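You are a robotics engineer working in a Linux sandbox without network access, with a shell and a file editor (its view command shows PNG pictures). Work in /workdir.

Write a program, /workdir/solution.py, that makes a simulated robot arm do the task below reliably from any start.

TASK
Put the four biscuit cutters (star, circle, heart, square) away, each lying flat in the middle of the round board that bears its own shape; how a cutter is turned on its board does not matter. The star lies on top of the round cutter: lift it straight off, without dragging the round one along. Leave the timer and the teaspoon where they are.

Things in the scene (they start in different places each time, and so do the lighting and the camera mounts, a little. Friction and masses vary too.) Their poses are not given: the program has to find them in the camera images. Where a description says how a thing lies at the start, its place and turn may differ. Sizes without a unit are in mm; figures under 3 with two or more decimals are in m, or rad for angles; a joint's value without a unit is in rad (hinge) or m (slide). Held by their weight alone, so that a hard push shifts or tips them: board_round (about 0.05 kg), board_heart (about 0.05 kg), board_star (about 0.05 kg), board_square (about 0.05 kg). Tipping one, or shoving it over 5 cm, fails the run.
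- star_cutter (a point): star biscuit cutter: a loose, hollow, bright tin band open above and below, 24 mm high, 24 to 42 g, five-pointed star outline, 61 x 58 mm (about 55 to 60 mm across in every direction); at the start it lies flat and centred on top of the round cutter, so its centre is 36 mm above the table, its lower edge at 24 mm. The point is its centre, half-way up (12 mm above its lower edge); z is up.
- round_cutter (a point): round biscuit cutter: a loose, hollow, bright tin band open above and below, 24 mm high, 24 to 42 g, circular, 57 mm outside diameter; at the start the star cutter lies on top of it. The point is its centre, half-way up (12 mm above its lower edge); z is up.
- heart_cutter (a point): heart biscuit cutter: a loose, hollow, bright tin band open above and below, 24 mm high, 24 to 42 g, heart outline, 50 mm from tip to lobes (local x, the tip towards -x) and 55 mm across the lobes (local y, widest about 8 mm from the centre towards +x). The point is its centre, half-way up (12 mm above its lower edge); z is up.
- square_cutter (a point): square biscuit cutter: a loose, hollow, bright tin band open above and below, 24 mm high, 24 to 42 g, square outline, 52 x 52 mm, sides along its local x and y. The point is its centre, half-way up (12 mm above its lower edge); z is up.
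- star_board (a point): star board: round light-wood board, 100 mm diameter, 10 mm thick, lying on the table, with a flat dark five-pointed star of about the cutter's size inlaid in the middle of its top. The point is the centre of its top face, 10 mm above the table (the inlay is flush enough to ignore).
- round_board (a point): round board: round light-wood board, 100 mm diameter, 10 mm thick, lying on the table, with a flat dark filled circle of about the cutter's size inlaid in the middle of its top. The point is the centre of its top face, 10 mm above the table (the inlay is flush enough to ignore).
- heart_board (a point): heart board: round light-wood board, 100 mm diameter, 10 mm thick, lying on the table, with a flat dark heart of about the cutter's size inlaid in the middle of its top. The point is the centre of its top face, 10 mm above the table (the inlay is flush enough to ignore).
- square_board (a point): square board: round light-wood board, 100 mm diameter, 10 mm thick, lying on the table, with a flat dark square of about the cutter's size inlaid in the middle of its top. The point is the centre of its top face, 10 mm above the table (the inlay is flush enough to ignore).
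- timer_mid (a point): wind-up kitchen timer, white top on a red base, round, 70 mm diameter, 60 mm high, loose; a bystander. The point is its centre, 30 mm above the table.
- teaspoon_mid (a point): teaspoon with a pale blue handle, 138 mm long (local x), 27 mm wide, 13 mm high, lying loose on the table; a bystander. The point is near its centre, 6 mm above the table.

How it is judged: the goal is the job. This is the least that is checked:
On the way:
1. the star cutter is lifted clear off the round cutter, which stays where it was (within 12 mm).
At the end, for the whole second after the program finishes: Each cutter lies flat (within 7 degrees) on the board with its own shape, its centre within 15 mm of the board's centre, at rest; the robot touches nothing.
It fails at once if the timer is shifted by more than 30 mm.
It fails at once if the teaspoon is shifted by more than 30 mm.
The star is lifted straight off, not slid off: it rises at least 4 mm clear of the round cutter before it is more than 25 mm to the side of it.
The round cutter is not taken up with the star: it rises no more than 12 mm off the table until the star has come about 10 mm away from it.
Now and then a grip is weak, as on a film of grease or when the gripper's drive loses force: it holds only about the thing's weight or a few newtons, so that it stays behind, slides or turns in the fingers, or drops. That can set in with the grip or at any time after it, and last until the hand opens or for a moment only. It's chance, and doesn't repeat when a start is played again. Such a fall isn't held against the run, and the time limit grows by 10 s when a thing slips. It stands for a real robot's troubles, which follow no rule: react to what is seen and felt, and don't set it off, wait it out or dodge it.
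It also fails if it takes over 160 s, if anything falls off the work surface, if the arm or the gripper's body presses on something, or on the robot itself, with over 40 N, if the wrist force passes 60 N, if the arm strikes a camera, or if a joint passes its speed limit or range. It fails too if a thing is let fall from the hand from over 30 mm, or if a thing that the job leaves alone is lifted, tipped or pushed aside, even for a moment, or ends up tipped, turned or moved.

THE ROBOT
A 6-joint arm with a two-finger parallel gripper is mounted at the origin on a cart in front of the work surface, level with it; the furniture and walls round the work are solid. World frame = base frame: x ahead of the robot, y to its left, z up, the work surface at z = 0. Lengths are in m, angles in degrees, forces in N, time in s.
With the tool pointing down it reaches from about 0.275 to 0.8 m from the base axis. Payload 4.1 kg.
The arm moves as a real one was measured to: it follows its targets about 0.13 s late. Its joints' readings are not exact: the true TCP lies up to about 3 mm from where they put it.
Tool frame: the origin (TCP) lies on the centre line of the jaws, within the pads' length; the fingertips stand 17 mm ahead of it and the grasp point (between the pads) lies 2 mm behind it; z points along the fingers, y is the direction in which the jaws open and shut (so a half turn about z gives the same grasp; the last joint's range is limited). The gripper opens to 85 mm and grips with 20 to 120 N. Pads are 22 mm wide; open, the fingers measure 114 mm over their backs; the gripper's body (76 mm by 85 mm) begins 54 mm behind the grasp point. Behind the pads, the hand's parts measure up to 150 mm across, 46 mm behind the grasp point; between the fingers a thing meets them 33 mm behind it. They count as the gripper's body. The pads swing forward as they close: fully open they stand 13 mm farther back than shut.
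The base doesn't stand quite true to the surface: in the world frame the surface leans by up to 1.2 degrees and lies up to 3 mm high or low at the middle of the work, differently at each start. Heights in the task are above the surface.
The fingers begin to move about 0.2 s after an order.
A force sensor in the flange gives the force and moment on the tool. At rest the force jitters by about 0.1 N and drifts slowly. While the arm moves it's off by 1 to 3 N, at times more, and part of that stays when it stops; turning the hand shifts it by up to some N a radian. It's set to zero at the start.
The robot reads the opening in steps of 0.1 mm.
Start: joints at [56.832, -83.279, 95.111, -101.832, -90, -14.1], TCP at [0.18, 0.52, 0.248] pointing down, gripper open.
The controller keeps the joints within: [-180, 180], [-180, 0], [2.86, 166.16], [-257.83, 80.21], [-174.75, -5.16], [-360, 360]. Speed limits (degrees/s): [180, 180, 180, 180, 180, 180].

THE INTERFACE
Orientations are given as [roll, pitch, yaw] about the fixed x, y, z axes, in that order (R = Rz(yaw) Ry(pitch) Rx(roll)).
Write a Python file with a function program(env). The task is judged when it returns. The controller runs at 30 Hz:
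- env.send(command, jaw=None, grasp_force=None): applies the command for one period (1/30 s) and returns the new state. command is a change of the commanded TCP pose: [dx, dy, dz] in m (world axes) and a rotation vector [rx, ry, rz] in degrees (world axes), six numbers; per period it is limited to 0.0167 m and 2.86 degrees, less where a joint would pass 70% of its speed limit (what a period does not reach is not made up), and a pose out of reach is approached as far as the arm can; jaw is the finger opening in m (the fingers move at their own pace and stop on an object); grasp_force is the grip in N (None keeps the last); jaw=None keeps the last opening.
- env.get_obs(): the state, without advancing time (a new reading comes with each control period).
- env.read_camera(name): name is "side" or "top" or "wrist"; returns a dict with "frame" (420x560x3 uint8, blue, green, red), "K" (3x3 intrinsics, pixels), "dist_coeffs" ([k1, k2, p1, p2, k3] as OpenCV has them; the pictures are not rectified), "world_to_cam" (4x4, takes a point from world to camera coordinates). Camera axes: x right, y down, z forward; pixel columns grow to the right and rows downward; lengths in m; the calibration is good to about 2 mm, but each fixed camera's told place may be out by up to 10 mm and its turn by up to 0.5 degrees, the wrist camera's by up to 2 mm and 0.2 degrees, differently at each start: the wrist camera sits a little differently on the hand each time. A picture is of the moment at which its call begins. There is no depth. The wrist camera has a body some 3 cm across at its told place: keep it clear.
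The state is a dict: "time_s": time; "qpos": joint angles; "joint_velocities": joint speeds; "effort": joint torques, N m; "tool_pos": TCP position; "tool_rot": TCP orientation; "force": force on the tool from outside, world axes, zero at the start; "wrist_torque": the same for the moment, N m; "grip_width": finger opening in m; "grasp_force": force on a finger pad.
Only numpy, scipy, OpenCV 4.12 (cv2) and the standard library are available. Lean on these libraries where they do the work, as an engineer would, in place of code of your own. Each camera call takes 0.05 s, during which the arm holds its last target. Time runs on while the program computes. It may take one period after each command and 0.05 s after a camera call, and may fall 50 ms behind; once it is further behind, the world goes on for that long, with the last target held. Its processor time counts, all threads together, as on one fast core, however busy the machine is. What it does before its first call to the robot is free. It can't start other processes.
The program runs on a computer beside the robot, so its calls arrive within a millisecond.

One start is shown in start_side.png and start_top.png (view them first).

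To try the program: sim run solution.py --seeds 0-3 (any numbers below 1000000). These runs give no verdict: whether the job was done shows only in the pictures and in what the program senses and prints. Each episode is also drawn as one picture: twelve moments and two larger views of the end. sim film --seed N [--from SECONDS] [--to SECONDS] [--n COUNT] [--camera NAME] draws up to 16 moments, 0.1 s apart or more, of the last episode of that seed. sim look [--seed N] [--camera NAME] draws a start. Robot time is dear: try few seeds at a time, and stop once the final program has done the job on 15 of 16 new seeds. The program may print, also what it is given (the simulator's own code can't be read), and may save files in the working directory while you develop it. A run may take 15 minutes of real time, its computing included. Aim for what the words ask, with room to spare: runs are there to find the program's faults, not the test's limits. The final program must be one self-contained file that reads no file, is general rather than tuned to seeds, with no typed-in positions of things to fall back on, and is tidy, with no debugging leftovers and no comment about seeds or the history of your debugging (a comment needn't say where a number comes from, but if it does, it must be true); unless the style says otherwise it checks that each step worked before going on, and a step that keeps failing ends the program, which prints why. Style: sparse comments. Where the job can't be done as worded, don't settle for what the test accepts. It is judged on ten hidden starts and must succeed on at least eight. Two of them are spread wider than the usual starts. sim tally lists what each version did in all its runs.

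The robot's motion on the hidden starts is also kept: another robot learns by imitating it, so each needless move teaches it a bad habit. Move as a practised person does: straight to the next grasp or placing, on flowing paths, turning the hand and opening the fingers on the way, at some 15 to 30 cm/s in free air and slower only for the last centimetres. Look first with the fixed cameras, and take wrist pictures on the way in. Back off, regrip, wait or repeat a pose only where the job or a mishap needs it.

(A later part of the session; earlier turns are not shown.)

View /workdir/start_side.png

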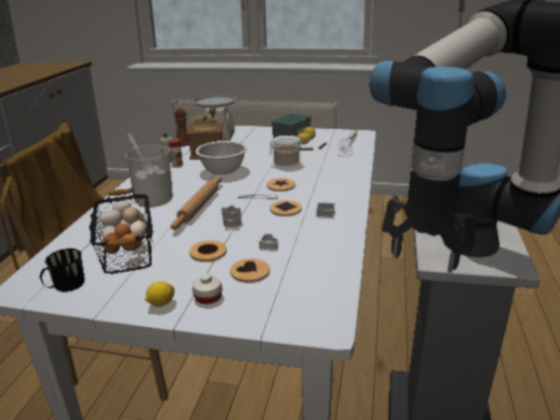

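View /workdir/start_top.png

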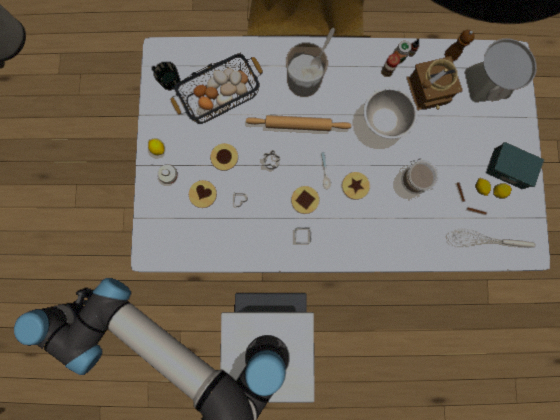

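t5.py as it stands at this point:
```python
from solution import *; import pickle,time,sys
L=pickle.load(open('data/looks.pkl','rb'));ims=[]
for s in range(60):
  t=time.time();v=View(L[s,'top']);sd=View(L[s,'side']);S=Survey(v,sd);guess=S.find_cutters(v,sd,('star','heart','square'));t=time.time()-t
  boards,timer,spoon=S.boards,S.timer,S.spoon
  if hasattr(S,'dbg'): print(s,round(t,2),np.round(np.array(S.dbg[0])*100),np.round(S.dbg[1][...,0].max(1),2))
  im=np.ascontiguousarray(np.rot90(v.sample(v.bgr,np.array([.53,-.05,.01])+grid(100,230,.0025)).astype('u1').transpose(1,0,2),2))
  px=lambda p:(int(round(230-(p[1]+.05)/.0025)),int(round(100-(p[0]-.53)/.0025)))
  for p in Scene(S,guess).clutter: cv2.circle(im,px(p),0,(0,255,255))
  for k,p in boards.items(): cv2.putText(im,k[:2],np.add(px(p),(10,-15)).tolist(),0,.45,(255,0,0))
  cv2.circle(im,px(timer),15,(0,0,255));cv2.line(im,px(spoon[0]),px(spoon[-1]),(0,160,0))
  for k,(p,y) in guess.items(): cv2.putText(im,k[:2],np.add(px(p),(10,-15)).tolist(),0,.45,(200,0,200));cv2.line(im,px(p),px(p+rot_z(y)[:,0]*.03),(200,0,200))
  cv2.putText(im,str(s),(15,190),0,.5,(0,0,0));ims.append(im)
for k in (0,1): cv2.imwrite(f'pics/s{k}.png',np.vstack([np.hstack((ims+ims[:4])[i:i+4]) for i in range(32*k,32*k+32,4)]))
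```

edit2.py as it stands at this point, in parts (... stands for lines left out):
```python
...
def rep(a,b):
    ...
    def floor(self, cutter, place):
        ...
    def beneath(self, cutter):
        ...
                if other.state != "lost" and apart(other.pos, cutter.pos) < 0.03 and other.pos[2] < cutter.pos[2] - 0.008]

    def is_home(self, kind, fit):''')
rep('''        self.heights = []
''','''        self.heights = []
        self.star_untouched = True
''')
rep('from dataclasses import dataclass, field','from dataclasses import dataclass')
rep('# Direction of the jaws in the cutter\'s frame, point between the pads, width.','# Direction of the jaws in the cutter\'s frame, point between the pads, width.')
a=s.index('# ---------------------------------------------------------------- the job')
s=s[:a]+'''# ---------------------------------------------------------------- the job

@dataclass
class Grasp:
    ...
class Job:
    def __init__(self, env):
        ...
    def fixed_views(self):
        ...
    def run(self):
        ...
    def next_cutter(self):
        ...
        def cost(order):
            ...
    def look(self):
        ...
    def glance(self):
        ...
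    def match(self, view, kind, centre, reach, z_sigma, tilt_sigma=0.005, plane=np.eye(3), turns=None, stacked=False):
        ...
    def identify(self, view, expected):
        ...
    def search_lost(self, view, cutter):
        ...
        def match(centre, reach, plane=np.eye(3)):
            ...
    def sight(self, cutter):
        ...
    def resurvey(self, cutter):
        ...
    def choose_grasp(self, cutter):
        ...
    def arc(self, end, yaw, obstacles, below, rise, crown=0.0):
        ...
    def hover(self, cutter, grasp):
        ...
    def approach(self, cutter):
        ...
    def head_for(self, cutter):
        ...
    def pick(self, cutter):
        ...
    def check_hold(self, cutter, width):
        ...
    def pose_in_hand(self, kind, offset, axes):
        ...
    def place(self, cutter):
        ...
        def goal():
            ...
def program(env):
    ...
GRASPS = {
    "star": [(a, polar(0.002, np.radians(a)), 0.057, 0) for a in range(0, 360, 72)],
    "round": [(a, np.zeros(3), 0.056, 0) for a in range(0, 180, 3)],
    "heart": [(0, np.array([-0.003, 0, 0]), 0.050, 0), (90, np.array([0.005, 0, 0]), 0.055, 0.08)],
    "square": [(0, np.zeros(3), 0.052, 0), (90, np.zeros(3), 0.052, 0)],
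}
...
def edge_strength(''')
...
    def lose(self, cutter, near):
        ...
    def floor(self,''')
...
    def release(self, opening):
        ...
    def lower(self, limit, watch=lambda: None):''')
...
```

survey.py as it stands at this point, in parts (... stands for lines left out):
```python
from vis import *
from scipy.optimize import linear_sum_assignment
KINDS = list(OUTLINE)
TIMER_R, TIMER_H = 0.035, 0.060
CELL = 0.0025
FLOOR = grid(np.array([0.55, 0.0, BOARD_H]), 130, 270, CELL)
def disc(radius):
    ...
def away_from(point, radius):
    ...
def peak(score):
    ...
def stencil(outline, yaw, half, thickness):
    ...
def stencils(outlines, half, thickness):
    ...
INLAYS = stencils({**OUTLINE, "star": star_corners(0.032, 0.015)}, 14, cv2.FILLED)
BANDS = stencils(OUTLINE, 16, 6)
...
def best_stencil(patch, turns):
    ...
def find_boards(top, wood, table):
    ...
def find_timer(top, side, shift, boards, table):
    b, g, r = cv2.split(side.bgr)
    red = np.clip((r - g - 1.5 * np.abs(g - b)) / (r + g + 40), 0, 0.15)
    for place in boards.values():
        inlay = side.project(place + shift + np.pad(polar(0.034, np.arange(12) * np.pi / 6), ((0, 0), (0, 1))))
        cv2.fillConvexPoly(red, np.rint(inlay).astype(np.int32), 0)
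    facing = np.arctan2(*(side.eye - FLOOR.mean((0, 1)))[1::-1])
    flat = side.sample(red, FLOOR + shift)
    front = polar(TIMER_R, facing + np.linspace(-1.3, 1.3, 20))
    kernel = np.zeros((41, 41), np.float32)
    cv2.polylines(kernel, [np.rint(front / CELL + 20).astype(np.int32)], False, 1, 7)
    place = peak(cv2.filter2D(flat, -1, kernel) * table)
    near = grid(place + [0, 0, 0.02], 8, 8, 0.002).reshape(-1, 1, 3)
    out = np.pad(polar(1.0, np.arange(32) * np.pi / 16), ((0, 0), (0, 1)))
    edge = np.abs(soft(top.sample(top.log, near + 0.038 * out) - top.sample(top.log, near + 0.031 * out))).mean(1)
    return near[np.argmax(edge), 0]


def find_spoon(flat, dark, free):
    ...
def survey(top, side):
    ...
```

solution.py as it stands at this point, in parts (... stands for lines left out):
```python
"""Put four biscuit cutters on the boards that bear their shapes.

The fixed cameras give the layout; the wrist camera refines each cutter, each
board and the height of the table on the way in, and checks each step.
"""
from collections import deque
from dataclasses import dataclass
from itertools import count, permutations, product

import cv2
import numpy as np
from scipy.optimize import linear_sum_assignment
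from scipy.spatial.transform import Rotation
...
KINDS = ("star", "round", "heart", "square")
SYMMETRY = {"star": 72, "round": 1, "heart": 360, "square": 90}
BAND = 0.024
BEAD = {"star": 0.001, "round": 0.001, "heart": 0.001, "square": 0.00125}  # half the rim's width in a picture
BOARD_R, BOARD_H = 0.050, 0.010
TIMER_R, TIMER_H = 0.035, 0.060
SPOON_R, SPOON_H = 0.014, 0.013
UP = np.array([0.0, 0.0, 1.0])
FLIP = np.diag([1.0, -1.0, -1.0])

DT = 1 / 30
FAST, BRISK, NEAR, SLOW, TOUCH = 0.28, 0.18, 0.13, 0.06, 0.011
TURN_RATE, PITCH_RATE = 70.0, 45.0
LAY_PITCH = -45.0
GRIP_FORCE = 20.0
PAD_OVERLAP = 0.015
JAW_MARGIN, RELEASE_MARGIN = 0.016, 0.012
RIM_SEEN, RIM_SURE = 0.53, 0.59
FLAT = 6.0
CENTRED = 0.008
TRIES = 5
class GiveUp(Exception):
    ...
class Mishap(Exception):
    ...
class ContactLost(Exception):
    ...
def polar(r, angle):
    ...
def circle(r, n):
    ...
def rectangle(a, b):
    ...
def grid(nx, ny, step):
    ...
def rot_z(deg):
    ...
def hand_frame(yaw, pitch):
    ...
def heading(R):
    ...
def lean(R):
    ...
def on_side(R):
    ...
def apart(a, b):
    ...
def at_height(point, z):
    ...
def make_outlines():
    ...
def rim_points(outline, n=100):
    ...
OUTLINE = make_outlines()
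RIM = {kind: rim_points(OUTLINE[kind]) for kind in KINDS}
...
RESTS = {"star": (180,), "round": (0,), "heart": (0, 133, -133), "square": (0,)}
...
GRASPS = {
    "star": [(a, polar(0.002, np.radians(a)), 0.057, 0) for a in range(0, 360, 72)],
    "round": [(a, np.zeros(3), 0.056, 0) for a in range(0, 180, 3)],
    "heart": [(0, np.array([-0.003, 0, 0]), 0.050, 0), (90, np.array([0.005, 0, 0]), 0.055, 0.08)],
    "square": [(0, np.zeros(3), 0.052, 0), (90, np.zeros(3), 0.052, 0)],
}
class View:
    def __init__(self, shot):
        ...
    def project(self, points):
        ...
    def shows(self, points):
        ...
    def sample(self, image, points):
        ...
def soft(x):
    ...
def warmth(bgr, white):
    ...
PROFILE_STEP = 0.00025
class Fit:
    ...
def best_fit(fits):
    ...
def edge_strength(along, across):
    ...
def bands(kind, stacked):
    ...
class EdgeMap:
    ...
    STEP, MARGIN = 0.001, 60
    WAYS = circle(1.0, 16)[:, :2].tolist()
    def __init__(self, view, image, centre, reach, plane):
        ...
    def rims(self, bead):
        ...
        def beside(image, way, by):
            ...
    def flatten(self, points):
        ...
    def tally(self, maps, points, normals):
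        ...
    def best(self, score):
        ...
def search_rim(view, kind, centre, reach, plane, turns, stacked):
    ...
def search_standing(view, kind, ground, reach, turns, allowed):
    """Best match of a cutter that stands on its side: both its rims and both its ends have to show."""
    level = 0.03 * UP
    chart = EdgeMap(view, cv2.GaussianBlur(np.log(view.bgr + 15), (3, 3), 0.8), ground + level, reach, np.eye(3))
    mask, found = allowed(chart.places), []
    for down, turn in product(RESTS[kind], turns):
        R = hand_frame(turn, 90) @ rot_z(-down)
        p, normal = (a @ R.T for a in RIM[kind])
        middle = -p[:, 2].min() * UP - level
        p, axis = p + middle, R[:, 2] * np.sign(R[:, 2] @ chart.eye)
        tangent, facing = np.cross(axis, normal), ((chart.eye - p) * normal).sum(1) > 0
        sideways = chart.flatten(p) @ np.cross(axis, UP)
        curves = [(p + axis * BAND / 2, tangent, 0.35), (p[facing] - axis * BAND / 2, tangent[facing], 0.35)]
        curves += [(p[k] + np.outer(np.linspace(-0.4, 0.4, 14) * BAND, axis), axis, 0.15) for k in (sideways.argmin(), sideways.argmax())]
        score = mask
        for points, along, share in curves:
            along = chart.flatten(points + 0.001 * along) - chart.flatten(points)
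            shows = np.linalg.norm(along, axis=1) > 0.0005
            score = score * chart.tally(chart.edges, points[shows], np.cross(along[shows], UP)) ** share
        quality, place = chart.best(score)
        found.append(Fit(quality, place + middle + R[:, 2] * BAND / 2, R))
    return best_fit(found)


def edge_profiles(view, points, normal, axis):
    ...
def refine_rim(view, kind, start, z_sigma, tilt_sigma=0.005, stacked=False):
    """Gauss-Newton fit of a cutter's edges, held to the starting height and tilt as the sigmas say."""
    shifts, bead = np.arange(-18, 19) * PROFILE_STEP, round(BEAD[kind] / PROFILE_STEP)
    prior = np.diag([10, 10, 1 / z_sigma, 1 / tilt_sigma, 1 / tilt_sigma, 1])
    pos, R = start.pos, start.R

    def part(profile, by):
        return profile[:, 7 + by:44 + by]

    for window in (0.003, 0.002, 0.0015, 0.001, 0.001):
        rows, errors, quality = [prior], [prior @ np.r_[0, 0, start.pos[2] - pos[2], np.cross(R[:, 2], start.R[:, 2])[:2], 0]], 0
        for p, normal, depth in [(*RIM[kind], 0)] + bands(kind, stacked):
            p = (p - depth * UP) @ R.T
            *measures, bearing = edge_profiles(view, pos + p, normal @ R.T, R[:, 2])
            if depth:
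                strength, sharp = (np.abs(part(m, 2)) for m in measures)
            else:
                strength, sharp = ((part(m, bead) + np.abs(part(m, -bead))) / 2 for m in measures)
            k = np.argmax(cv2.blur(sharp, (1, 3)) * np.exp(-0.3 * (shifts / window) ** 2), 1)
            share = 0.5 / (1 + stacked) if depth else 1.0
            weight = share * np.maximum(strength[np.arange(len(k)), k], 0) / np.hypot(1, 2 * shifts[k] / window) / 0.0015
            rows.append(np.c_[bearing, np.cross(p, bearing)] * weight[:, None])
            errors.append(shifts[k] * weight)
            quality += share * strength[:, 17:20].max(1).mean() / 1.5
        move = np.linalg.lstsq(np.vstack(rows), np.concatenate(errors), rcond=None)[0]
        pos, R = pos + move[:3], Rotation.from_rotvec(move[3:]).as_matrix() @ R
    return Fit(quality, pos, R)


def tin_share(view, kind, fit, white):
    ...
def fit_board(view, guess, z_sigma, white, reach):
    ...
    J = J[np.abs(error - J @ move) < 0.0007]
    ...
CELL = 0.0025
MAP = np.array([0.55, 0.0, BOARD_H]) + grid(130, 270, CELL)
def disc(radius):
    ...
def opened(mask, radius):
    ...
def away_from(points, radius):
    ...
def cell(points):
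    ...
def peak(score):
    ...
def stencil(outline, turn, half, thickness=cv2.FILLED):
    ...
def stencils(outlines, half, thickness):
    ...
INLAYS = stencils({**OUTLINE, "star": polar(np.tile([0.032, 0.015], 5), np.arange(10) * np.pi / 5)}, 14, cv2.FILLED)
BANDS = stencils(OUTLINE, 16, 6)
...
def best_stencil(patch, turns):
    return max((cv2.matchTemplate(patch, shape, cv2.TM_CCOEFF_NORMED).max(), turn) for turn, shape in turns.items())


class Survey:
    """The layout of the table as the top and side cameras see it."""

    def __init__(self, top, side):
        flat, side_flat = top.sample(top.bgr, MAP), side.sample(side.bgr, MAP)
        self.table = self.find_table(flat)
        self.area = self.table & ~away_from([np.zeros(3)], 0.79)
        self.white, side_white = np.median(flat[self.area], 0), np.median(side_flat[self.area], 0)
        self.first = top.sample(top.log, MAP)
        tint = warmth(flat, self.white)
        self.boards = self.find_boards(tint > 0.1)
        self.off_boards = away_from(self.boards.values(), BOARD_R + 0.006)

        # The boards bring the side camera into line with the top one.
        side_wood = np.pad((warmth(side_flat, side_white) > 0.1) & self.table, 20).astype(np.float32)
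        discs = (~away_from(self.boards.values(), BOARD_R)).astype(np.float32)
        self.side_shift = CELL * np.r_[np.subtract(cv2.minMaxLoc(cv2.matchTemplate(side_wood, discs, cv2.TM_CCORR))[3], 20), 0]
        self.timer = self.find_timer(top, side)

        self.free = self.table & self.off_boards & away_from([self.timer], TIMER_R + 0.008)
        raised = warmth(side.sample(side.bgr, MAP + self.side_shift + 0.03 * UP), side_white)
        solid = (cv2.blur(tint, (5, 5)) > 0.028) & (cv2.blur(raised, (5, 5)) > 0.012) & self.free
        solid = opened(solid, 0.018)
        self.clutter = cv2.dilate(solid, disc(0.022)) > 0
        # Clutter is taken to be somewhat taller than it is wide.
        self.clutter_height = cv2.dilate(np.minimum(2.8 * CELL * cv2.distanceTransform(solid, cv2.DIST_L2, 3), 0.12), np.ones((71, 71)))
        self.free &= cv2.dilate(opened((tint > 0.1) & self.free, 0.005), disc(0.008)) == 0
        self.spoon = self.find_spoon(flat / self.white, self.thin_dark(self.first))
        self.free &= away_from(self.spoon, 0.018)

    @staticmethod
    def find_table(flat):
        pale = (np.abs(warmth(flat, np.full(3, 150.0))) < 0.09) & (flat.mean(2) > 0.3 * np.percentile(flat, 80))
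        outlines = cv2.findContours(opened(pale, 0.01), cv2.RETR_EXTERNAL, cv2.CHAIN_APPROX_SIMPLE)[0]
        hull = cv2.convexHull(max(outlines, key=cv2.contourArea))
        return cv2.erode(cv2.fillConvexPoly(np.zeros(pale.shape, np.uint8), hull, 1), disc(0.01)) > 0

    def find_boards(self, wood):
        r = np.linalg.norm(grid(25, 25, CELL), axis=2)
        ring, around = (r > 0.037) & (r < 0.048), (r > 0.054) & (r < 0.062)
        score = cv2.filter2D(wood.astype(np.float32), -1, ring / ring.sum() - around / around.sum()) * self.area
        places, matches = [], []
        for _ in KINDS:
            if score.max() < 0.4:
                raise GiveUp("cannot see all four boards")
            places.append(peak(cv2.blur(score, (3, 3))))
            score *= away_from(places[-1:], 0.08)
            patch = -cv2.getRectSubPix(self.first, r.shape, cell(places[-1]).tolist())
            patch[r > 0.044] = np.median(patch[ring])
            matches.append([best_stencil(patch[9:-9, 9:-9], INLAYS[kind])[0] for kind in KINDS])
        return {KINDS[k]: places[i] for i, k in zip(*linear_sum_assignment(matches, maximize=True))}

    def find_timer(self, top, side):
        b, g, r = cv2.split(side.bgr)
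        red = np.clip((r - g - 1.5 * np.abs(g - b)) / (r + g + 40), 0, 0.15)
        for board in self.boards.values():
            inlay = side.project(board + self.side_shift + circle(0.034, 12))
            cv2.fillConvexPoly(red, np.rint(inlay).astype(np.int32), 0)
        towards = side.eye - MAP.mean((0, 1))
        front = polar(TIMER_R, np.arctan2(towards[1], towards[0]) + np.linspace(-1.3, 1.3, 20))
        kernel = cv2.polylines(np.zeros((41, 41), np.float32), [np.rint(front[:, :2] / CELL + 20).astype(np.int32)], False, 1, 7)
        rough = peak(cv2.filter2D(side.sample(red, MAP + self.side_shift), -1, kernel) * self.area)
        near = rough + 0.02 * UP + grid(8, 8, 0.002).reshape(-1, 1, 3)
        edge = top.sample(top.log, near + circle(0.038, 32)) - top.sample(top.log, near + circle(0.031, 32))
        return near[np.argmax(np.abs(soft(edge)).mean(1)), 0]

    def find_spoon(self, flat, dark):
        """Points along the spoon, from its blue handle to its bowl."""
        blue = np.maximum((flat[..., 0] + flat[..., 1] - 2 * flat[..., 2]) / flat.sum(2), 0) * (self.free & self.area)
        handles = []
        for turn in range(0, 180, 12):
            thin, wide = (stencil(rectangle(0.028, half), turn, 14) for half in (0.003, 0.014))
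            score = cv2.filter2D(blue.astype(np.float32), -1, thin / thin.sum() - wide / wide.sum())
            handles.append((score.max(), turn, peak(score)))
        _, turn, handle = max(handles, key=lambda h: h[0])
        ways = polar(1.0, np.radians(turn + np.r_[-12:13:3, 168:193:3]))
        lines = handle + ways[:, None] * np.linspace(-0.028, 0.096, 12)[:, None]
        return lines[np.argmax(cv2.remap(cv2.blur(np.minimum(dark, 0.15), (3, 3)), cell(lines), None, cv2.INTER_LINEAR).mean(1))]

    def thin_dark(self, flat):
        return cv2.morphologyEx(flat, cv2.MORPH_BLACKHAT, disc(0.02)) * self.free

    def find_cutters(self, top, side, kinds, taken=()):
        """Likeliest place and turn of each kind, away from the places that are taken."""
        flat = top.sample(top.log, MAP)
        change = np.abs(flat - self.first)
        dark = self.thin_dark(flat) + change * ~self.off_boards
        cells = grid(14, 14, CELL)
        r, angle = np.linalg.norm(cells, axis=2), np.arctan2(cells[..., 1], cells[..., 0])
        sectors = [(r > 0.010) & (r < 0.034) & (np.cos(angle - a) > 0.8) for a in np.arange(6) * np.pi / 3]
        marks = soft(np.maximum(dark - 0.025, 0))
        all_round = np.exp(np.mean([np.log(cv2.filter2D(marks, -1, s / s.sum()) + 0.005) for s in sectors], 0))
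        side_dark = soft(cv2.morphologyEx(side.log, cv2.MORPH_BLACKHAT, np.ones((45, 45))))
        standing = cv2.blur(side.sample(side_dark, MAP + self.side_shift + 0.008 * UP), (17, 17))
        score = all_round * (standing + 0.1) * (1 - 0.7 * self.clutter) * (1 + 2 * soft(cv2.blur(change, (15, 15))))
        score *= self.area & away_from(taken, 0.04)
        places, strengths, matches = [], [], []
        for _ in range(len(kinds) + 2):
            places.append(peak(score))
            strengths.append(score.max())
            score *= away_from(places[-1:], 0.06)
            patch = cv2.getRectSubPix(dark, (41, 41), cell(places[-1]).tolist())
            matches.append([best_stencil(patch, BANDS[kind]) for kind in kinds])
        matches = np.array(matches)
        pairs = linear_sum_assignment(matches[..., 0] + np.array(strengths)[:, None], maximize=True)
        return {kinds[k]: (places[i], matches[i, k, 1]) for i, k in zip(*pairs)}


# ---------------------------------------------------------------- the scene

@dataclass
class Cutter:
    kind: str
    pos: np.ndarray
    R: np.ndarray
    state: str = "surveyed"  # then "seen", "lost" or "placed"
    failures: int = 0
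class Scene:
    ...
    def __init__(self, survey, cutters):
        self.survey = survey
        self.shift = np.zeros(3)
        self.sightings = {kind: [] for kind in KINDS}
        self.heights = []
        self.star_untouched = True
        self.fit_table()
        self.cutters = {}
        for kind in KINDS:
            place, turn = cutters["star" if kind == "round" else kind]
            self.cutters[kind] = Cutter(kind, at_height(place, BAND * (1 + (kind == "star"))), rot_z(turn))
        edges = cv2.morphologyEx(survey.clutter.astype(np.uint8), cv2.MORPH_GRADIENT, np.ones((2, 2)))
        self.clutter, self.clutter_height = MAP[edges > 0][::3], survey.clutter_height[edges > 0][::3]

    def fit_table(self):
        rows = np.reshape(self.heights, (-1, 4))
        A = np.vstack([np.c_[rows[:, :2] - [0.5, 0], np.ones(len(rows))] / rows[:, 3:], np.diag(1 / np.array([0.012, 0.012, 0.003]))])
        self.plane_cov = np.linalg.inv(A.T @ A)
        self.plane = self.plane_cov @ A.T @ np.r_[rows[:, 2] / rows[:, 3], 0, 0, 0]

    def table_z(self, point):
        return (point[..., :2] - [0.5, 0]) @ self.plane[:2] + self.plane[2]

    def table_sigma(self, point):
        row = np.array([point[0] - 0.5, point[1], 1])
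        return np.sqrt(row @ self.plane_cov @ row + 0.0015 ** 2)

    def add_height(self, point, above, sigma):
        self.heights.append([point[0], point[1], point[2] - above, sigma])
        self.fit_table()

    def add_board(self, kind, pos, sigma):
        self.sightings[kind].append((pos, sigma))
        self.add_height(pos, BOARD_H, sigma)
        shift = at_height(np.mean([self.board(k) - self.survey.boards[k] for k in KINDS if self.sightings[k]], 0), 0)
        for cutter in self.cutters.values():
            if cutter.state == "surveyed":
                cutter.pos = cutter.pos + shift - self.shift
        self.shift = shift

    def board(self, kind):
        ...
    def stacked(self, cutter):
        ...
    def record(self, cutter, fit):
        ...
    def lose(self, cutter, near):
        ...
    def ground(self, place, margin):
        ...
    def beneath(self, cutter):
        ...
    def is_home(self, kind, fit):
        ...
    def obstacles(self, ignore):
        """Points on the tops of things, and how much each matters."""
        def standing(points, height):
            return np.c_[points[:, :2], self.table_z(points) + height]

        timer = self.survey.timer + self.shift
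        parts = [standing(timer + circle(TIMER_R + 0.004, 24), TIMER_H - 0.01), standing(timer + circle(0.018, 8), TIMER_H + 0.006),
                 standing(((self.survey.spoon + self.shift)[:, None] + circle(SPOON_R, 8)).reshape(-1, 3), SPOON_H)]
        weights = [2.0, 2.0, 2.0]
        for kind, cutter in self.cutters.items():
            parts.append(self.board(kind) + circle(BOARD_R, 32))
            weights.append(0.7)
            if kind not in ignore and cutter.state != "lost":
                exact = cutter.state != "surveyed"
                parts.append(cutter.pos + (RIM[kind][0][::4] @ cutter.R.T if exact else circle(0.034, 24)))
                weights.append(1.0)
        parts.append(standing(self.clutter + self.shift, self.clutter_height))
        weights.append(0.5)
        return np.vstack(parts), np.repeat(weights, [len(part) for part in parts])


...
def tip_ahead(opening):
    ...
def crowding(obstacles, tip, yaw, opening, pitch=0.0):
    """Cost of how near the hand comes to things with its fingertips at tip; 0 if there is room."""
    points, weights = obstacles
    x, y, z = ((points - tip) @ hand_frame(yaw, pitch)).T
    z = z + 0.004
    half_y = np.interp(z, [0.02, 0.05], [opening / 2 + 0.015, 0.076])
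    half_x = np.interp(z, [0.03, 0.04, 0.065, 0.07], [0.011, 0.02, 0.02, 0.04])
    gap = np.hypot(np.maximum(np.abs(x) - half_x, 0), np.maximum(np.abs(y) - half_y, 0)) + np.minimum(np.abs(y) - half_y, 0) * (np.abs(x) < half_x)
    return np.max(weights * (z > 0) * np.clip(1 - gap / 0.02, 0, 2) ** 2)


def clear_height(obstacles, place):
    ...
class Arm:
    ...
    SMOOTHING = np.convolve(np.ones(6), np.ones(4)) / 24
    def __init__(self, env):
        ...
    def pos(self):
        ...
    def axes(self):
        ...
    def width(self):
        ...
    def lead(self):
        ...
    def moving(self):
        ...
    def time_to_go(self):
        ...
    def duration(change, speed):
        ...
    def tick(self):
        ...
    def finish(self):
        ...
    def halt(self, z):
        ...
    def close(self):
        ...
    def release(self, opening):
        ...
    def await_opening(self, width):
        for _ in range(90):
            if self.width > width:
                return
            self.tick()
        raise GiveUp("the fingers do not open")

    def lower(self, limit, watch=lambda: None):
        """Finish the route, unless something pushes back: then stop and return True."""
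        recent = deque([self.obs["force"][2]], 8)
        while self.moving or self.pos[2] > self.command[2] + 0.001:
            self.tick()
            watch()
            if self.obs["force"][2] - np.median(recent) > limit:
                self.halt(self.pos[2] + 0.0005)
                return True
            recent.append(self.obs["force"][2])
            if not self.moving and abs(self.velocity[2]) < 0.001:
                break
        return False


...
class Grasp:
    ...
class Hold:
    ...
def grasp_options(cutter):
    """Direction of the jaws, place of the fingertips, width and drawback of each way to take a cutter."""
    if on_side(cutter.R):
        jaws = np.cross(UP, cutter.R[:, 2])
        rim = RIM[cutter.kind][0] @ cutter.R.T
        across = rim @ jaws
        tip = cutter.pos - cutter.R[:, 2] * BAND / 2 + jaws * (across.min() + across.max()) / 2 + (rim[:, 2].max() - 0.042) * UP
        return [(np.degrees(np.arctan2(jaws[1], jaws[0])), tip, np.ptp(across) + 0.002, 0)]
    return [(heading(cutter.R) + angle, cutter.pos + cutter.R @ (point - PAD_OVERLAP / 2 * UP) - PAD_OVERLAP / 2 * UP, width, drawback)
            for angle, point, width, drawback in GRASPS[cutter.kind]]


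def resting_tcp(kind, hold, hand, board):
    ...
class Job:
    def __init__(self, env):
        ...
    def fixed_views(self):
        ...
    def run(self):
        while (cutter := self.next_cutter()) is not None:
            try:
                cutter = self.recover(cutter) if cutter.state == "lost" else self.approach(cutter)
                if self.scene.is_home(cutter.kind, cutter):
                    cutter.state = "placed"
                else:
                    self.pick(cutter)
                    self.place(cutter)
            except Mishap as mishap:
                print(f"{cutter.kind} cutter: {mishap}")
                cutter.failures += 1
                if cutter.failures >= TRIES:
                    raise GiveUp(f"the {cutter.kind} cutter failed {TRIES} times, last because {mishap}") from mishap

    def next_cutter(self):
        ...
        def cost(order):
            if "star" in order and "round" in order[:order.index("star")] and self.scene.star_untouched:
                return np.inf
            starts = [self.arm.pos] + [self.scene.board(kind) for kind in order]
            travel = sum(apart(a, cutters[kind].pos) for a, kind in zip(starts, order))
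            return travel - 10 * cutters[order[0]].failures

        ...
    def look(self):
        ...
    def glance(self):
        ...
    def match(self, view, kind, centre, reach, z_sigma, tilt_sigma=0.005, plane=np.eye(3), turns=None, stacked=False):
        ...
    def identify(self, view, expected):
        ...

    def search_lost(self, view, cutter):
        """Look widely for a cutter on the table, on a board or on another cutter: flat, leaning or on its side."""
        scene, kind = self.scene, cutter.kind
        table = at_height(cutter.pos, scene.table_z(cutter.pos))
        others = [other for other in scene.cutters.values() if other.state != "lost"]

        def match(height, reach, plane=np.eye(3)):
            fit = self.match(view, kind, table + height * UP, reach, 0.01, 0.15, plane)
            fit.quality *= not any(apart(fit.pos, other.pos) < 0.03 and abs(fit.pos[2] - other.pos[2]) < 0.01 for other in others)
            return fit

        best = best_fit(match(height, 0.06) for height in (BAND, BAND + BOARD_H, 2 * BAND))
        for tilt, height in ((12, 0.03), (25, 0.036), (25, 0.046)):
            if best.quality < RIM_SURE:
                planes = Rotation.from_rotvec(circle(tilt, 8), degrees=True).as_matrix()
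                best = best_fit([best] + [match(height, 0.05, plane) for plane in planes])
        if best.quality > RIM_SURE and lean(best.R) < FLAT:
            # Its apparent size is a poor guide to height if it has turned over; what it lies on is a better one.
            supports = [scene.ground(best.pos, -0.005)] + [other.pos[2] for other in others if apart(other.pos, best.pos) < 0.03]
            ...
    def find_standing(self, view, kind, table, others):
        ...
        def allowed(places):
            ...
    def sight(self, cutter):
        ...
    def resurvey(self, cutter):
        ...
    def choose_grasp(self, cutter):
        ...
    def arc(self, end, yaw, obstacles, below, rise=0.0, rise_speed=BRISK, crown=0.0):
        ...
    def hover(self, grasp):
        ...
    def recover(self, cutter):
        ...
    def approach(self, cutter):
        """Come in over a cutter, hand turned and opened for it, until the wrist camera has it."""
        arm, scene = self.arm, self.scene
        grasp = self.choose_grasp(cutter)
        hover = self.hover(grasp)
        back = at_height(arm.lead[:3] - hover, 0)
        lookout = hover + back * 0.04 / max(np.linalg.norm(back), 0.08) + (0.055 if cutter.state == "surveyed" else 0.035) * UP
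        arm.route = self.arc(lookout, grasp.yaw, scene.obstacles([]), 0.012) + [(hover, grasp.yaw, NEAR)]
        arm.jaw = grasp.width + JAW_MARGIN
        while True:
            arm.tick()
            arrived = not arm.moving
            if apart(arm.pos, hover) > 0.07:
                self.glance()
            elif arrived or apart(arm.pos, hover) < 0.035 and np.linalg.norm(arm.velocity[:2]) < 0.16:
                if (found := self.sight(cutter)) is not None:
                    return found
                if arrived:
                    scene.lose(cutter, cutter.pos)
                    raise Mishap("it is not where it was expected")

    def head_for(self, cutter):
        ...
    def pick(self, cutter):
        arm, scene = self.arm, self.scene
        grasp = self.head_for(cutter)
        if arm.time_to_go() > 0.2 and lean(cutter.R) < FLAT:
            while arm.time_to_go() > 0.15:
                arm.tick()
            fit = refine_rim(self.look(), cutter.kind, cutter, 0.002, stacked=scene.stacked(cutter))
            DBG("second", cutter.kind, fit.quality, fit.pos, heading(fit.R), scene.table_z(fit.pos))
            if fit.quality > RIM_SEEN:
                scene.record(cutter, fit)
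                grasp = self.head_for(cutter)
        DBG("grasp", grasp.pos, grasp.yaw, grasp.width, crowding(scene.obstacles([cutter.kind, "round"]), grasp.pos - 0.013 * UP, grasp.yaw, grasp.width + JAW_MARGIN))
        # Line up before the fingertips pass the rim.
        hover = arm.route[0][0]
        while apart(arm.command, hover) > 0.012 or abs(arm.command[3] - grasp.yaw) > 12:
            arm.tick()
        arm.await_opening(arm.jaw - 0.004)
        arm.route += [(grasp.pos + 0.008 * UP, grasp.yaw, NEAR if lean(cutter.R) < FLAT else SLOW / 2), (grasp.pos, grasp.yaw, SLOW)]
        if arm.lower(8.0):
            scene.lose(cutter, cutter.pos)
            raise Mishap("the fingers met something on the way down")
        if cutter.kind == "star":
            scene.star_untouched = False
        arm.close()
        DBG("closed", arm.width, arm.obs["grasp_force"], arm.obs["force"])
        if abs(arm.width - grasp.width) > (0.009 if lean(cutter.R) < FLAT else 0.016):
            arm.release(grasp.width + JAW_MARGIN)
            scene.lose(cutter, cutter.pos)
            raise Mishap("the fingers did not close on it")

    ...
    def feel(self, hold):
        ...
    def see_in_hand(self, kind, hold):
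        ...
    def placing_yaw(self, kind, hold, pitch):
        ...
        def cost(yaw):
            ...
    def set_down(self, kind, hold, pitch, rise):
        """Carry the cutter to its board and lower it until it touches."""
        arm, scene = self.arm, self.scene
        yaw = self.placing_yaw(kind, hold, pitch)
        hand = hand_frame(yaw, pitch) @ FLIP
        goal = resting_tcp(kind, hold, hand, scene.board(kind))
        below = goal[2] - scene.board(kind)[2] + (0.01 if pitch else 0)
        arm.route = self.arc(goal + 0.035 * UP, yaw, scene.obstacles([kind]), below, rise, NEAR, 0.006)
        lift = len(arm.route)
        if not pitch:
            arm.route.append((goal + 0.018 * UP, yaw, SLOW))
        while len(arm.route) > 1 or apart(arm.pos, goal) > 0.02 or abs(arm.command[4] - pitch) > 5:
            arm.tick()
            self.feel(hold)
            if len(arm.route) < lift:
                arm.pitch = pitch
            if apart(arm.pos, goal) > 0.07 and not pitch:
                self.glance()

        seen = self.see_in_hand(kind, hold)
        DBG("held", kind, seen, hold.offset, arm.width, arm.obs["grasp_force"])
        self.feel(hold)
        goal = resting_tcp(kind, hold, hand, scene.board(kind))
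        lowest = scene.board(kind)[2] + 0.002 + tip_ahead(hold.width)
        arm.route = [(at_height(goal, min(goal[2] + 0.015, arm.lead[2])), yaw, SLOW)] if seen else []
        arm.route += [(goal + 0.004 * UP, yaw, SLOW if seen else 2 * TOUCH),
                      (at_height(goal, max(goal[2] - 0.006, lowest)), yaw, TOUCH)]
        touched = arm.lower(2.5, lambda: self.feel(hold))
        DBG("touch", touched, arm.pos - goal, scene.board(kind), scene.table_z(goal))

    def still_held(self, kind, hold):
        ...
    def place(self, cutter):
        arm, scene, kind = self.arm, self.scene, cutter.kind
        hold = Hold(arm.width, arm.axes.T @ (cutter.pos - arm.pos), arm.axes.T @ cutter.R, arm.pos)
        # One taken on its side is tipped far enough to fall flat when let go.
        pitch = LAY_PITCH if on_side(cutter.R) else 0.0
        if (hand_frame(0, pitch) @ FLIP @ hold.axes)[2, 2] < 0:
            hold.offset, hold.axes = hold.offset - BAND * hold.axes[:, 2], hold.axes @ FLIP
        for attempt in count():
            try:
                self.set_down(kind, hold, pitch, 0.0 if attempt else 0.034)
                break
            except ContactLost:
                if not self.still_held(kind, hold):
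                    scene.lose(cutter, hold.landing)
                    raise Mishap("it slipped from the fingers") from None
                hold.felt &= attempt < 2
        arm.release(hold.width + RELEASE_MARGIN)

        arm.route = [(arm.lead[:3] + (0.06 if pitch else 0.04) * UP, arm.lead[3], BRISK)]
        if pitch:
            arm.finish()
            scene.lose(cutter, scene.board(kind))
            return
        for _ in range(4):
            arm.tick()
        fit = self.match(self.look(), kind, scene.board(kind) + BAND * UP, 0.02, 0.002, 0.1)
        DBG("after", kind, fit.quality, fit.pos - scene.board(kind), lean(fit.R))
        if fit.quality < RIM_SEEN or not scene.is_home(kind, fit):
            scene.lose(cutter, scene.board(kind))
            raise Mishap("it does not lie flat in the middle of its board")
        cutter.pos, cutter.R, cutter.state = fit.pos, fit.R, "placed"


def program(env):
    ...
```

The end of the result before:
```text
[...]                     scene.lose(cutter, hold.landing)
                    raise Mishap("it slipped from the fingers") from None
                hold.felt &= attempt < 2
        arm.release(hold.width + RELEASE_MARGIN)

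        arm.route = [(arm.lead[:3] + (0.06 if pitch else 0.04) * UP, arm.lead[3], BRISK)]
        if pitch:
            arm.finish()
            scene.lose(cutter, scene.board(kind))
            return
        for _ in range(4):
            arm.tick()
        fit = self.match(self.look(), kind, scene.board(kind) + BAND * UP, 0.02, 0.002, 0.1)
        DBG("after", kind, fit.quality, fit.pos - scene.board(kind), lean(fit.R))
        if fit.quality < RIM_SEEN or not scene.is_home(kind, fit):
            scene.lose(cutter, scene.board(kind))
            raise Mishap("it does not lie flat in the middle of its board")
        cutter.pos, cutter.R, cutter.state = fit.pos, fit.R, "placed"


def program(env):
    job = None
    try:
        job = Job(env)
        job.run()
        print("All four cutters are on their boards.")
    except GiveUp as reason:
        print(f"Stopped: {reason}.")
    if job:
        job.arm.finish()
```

```bash
cd /workdir; cat > edit9.py <<'E'
s=open('solution.py').read()
def rep(a,b):
    global s
    assert s.count(a)==1,(a,s.count(a)); s=s.replace(a,b)
rep('''    def add_height(self, point, above, sigma):
        self.heights.append([point[0], point[1], point[2] - above, sigma])
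        self.fit_table()

''','')
rep('''        self.add_height(pos, BOARD_H, sigma)
''','''        self.fit_table()
''')
rep('        self.heights = []\n','')
rep('''        rows = np.reshape(self.heights, (-1, 4))
        A = np.vstack([np.c_[rows[:, :2] - [0.5, 0], np.ones(len(rows))] / rows[:, 3:], np.diag(1 / np.array([0.012, 0.012, 0.003]))])
        self.plane_cov = np.linalg.inv(A.T @ A)
        self.plane = self.plane_cov @ A.T @ np.r_[rows[:, 2] / rows[:, 3], 0, 0, 0]
''','''        """Fit the table's plane to the boards seen so far, held loosely to z = 0."""
        x, y, z, sigma = np.reshape([[*pos, sigma] for seen in self.sightings.values() for pos, sigma in seen], (-1, 4)).T
        A = np.vstack([np.c_[x - WORK_X, y, np.ones(len(x))] / sigma[:, None], np.diag(1 / np.array([0.012, 0.012, 0.003]))])
        self.plane_cov = np.linalg.inv(A.T @ A)
        self.plane = self.plane_cov @ A.T @ np.r_[(z - BOARD_H) / sigma, 0, 0, 0]
''')
rep('point[..., :2] - [0.5, 0]','point[..., :2] - [WORK_X, 0]');rep('point[0] - 0.5,','point[0] - WORK_X,')
rep('DT = 1 / 30\n','DT = 1 / 30\nREACH, WORK_X = 0.79, 0.5\n')
rep('away_from([np.zeros(3)], 0.79)','away_from([np.zeros(3)], REACH)')
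rep('''        while (cutter := self.next_cutter()) is not None:
            try:''','''        while (cutter := self.next_cutter()) is not None:
            if len(cutter.mishaps) >= TRIES:
                raise GiveUp(f"the {cutter.kind} cutter failed {TRIES} times, last because {cutter.mishaps[-1]}")
            try:''')
rep('''                cutter.failures += 1
                if cutter.failures >= TRIES:
                    raise GiveUp(f"the {cutter.kind} cutter failed {TRIES} times, last because {mishap}") from mishap
''','''                cutter.mishaps.append(str(mishap))
''')
rep('10 * cutters[order[0]].failures','10 * len(cutters[order[0]].mishaps)')
rep('    failures: int = 0','    mishaps: list = field(default_factory=list)')
rep('import dataclass','import dataclass, field')
rep('TRIES = 5','TRIES = 6')
rep('''            scene.lose(cutter, scene.board(kind))
            return
''','''            scene.lose(cutter, scene.board(kind))
            raise Mishap("it stood on its side and had to be tipped over")
''')
rep('''    def lower(self, limit, watch=lambda: None):
        """Finish the route, unless something pushes back: then stop and return True."""''','''    def lower(self, limit, watch=lambda: None):
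        """Finish the route, unless something pushes back: then stop there and return True."""''')
rep('touched = arm.lower(2.5','arm.lower(2.5');rep('"touch", touched,','"touch",')
rep('''        parts = [standing(timer + circle(TIMER_R + 0.004, 24), TIMER_H - 0.01), standing(timer + circle(0.018, 8), TIMER_H + 0.006),
''','''        parts = [standing(timer + circle(TIMER_R + 0.004, 24), TIMER_H - 0.01),
                 standing(timer + circle(0.018, 8), TIMER_H + 0.006),
''')
rep('''    gap = np.hypot(np.maximum(np.abs(x) - half_x, 0), np.maximum(np.abs(y) - half_y, 0)) + np.minimum(np.abs(y) - half_y, 0) * (np.abs(x) < half_x)
''','''    out_x, out_y = np.abs(x) - half_x, np.abs(y) - half_y
    gap = np.where(out_x < 0, out_y, np.hypot(out_x, np.maximum(out_y, 0)))
''')
rep('''        tip = cutter.pos - cutter.R[:, 2] * BAND / 2 + jaws * (across.min() + across.max()) / 2 + (rim[:, 2].max() - 0.042) * UP
''','''        middle = cutter.pos - cutter.R[:, 2] * BAND / 2 + jaws * (across.min() + across.max()) / 2
        tip = middle + (rim[:, 2].max() - 0.042) * UP
''')
rep('''    return [(heading(cutter.R) + angle, cutter.pos + cutter.R @ (point - PAD_OVERLAP / 2 * UP) - PAD_OVERLAP / 2 * UP, width, drawback)
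''','''    down = -PAD_OVERLAP * (cutter.R[:, 2] + UP) / 2
    return [(heading(cutter.R) + angle, cutter.pos + cutter.R @ point + down, width, drawback)
''')
rep('''            fit.quality *= not any(apart(fit.pos, other.pos) < 0.03 and abs(fit.pos[2] - other.pos[2]) < 0.01 for other in others)
''','''            if any(abs(fit.pos[2] - z) < 0.01 for z in rims_near(fit.pos)):
                fit.quality = 0
''')
rep('''        def match(height, reach''','''        def rims_near(place):
            return [other.pos[2] for other in others if apart(other.pos, place) < 0.03]

        def match(height, reach''')
rep('[other.pos[2] for other in others if apart(other.pos, best.pos) < 0.03]','rims_near(best.pos)')
rep('''        arm.route += [(grasp.pos + 0.008 * UP, grasp.yaw, NEAR if lean(cutter.R) < FLAT else SLOW / 2), (grasp.pos, grasp.yaw, SLOW)]
''','''        arm.route += [(grasp.pos + 0.008 * UP, grasp.yaw, NEAR if flat else SLOW / 2), (grasp.pos, grasp.yaw, SLOW)]
''')
rep('> 0.2 and lean(cutter.R) < FLAT:','> 0.2 and flat:');rep('(0.009 if lean(cutter.R) < FLAT else','(0.009 if flat else')
rep('''        grasp = self.head_for(cutter)
        if arm.time_to_go''','''        grasp, flat = self.head_for(cutter), lean(cutter.R) < FLAT
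        if arm.time_to_go''')
rep('''        rows, errors, quality = [prior], [prior @ np.r_[0, 0, start.pos[2] - pos[2], np.cross(R[:, 2], start.R[:, 2])[:2], 0]], 0
''','''        back = np.r_[0, 0, start.pos[2] - pos[2], np.cross(R[:, 2], start.R[:, 2])[:2], 0]
        rows, errors, quality = [prior], [prior @ back], 0
''')
rep('''        curves += [(p[k] + np.outer(np.linspace(-0.4, 0.4, 14) * BAND, axis), axis, 0.15) for k in (sideways.argmin(), sideways.argmax())]
''','''        end = np.outer(np.linspace(-0.4, 0.4, 14) * BAND, axis)
        curves += [(p[k] + end, axis, 0.15) for k in (sideways.argmin(), sideways.argmax())]
''')
rep('''        self.clutter_height = cv2.dilate(np.minimum(2.8 * CELL * cv2.distanceTransform(solid, cv2.DIST_L2, 3), 0.12), np.ones((71, 71)))
''','''        width = 2 * CELL * cv2.distanceTransform(solid, cv2.DIST_L2, 3)
        self.clutter_height = cv2.dilate(np.minimum(1.4 * width, 0.12), np.ones((71, 71)))
''')
rep('''        self.side_shift = CELL * np.r_[np.subtract(cv2.minMaxLoc(cv2.matchTemplate(side_wood, discs, cv2.TM_CCORR))[3], 20), 0]
''','''        i, j = cv2.minMaxLoc(cv2.matchTemplate(side_wood, discs, cv2.TM_CCORR))[3]
        self.side_shift = CELL * np.array([i - 20, j - 20, 0])
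''')
rep('''        return lines[np.argmax(cv2.remap(cv2.blur(np.minimum(dark, 0.15), (3, 3)), cell(lines), None, cv2.INTER_LINEAR).mean(1))]
''','''        seen = cv2.remap(cv2.blur(np.minimum(dark, 0.15), (3, 3)), cell(lines), None, cv2.INTER_LINEAR)
        return lines[np.argmax(seen.mean(1))]
''')
rep('''        kernel = cv2.polylines(np.zeros((41, 41), np.float32), [np.rint(front[:, :2] / CELL + 20).astype(np.int32)], False, 1, 7)
''','''        kernel = np.zeros((41, 41), np.float32)
        cv2.polylines(kernel, [np.rint(front[:, :2] / CELL + 20).astype(np.int32)], False, 1, 7)
''')
rep('''        lookout = hover + back * 0.04 / max(np.linalg.norm(back), 0.08) + (0.055 if cutter.state == "surveyed" else 0.035) * UP
''','''        height = 0.055 if cutter.state == "surveyed" else 0.035
        lookout = hover + back * 0.04 / max(np.linalg.norm(back), 0.08) + height * UP
''')
open('src.py','w').write(s)
E
python3 edit9.py; grep -v 'DBG(' src.py > solution.py; awk 'length>125{print FNR": "length}' solution.py; wc -l solution.py; python3 -m pyflakes solution.py 2>&1|head -3; python3 t5.py >/dev/null && echo survey ok; sim run solution.py --seeds 1000-1003
```

```text
1197 solution.py
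survey ok
seed 1000: ran (23.46 s, 0.38 s of it while the program computed)
  peaks (forces smoothed over 0.04 s; joint_speed as a share of its limit): {'wrist_N': 33.08, 'joint_speed': 0.27}
  printed:
    All four cutters are on their boards.
seed 1001: ran (26.08 s, 0.38 s of it while the program computed)
  peaks (forces smoothed over 0.04 s; joint_speed as a share of its limit): {'wrist_N': 13.41, 'joint_speed': 0.37}
  printed:
    All four cutters are on their boards.
seed 1002: ran (27.48 s, 0.37 s of it while the program computed)
  peaks (forces smoothed over 0.04 s; joint_speed as a share of its limit): {'wrist_N': 12.57, 'joint_speed': 0.53}
  printed:
    All four cutters are on their boards.
seed 1003: ran (25.37 s, 0.38 s of it while the program computed)
  peaks (forces smoothed over 0.04 s; joint_speed as a share of its limit): {'wrist_N': 15.53, 'joint_speed': 0.37}
  printed:
    All four cutters are on their boards.
seed 1000 drawn, picture: /workdir/pics/film_20_1000.png
seed 1001 drawn, picture: /workdir/pics/film_20_1001.png
seed 1002 drawn, picture: /workdir/pics/film_20_1002.png
seed 1003 drawn, picture: /workdir/pics/film_20_1003.png
4 run
```

```bash
cd /workdir; grep -n '^def \|^class ' solution.py | tr '\n' ' '; cat > ends.py <<'E'
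import sys,glob,cv2,numpy as np
ims=[]
for s in sys.argv[1:]:
  f=max(glob.glob(f'pics/film_*_{s}.png'),key=lambda f:int(f.split('_')[1]));im=cv2.resize(cv2.imread(f)[790:1000,740:1080],None,fx=2.6,fy=2.6,interpolation=cv2.INTER_CUBIC);cv2.putText(im,s,(5,25),0,.8,(0,0,255),2);ims.append(im)
ims+=[0*ims[0]]*(len(ims)%2)
cv2.imwrite('pics/e.png',np.vstack([np.hstack(ims[i:i+2]) for i in range(0,len(ims),2)]))
E
python3 ends.py 1000 1001 1002 1003; cat src.py harness.py > dev.py; sim run dev.py --seeds 1000
```

View /workdir/pics/e.png

```text
40:class GiveUp(Exception): 44:class Mishap(Exception): 48:class ContactLost(Exception): 54:def polar(r, angle): 59:def circle(r, n): 63:def rectangle(a, b): 67:def grid(nx, ny, step): 72:def rot_z(deg): 76:def hand_frame(yaw, pitch): 81:def heading(R): 85:def lean(R): 89:def on_side(R): 93:def apart(a, b): 97:def at_height(point, z): 101:def make_outlines(): 110:def rim_points(outline, n=100): 137:class View: 168:def soft(x): 172:def warmth(bgr, white): 183:class Fit: 190:def best_fit(fits): 194:def edge_strength(along, across): 200:def bands(kind, stacked): 205:class EdgeMap: 248:def search_rim(view, kind, centre, reach, plane, turns, stacked): 262:def search_standing(view, kind, ground, reach, turns, allowed): 287:def edge_profiles(view, points, normal, axis): 301:def refine_rim(view, kind, start, z_sigma, tilt_sigma=0.005, stacked=False): 331:def tin_share(view, kind, fit, white): 337:def fit_board(view, guess, z_sigma, white, reach): 382:def disc(radius): 387:def opened(mask, radius): 391:def away_from(points, radius): 398:def cell(points): 402:def peak(score): 406:def stencil(outline, turn, half, thickness=cv2.FILLED): 414:def stencils(outlines, half, thickness): 424:def best_stencil(patch, turns): 428:class Survey: 543:class Cutter: 551:class Scene: 651:def tip_ahead(opening): 655:def crowding(obstacles, tip, yaw, opening, pitch=0.0): 667:def clear_height(obstacles, place): 673:class Arm: 779:class Grasp: 786:class Hold: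 795:def grasp_options(cutter): 809:def resting_tcp(kind, hold, hand, board): 818:class Job: 1188:def program(env): seed 1000: ran (24.13 s, 0.28 s of it while the program computed)
  peaks (forces smoothed over 0.04 s; joint_speed as a share of its limit): {'wrist_N': 32.85, 'joint_speed': 0.28}
  printed:
    2.08 board heart [441.5, 329.9, 1.1] 0.0016
    2.08 match heart 0.7101 0.7828 [538.9, 403.4, 15.2] 175.9885 0.0197 0.0156
    2.17 grasp [541.8, 403.2, 13.8] 85.9885 0.05 0.0
    3.33 closed 0.0484 20.2115 [-204.7, 778.9, 2467.8]
    4.23 board heart [441.0, 330.1, -1.5] 0.0014
    4.23 match heart 0.6995 0.821 [456.9, 341.0, 59.7] 176.2787 2.0616 0.0598
    4.32 held heart True [-0.3, -2.9, -1.0] 0.0484 20.4372
    5.28 touch [0.2, 0.1, -0.3] [441.3, 330.0, 0.0] -0.0093
    5.68 board heart [441.5, 330.5, 0.9] 0.0007
    5.68 match heart 0.6599 0.8053 [441.0, 330.8, 24.9] 176.3259 1.9946 0.0249
    5.77 after heart 0.8053 [-0.5, 0.3, 24.1] 1.9946
    6.50 board round [375.6, 198.3, -0.6] 0.0014
    6.50 board heart [440.8, 330.2, -0.5] 0.0013
    6.50 board square [530.8, 216.8, 4.3] 0.0012
    7.05 board square [530.8, 216.1, 4.1] 0.0013
    7.05 match star 0.7046 0.7458 [552.8, 80.1, 43.7] 66.6688 0.0099 0.0439
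    7.13 grasp [554.8, 79.9, 41.2] 84.6688 0.057 0.0
    8.27 closed 0.057 22.3345 [-961.8, 1021.3, 3170.8]
    9.80 board star [695.6, -181.8, 12.2] 0.0011
    9.80 match star 0.7224 0.825 [685.4, -167.5, 84.4] 24.804 1.8807 0.0847
    9.88 held star True [-0.6, -1.8, -2.0] 0.057 22.0651
    11.12 touch [0.2, -0.1, -0.8] [695.6, -181.8, 12.2] 0.0021
    11.52 board star [695.2, -181.8, 12.5] 0.0007
    11.52 match star 0.6599 0.8025 [695.3, -181.3, 35.9] 22.4095 1.161 0.0365
    11.60 after star 0.8025 [0.1, 0.5, 23.4] 1.161
    12.57 match square 0.7174 0.813 [586.2, -314.5, 26.7] 86.0088 0.0151 0.0274
    12.65 grasp [586.2, -314.5, 25.1] -3.9912 0.052 0.0
    13.75 closed 0.0515 22.0928 [-1991.7, -2380.2, 774.8]
    16.12 board square [530.3, 216.2, 2.8] 0.001
    16.12 match square 0.7821 0.8715 [533.1, 197.3, 63.8] 85.9395 0.8981 0.0628
    16.20 held square True [-0.0, 0.3, -2.5] 0.0518 7.8667
    17.70 touch [0.0, -0.0, -5.7] [530.6, 216.2, 3.7] -0.0064
    18.10 board square [530.3, 216.3, 4.6] 0.0012
    18.10 match square 0.7332 0.8486 [530.5, 216.5, 28.6] 85.8155 1.5213 0.0283
    18.18 after square 0.8486 [0.1, 0.3, 24.3] 1.5213
    18.92 board square [529.6, 216.9, 4.5] 0.0022
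    18.92 match round 0.7416 0.802 [550.7, 80.4, 19.2] -0.0308 0.0382 0.0197
    19.00 grasp [550.7, 80.3, 16.9] -3.0308 0.056 0.0
    20.03 closed 0.0556 21.0027 [-2517.9, -3425.5, 3722.3]
    21.27 board round [375.6, 201.3, -5.4] 0.0011
    21.27 match round 0.8073 0.8811 [388.6, 189.6, 58.1] -0.5603 1.0506 0.0579
    21.35 held round True [-0.4, 0.3, -2.2] 0.0556 21.3027
    22.02 touch [0.7, 0.1, 4.5] [375.6, 200.7, -4.4] -0.0101
    22.42 board round [376.6, 199.7, 1.7] 0.001
    22.42 match round 0.7893 0.8939 [375.7, 201.0, 25.1] 0.038 1.1969 0.025
    22.50 after round 0.8939 [-0.7, 1.2, 24.1] 1.1969
    All four cutters are on their boards.
    log 12
seed 1000 drawn, picture: /workdir/pics/film_21_1000.png
1 run
```

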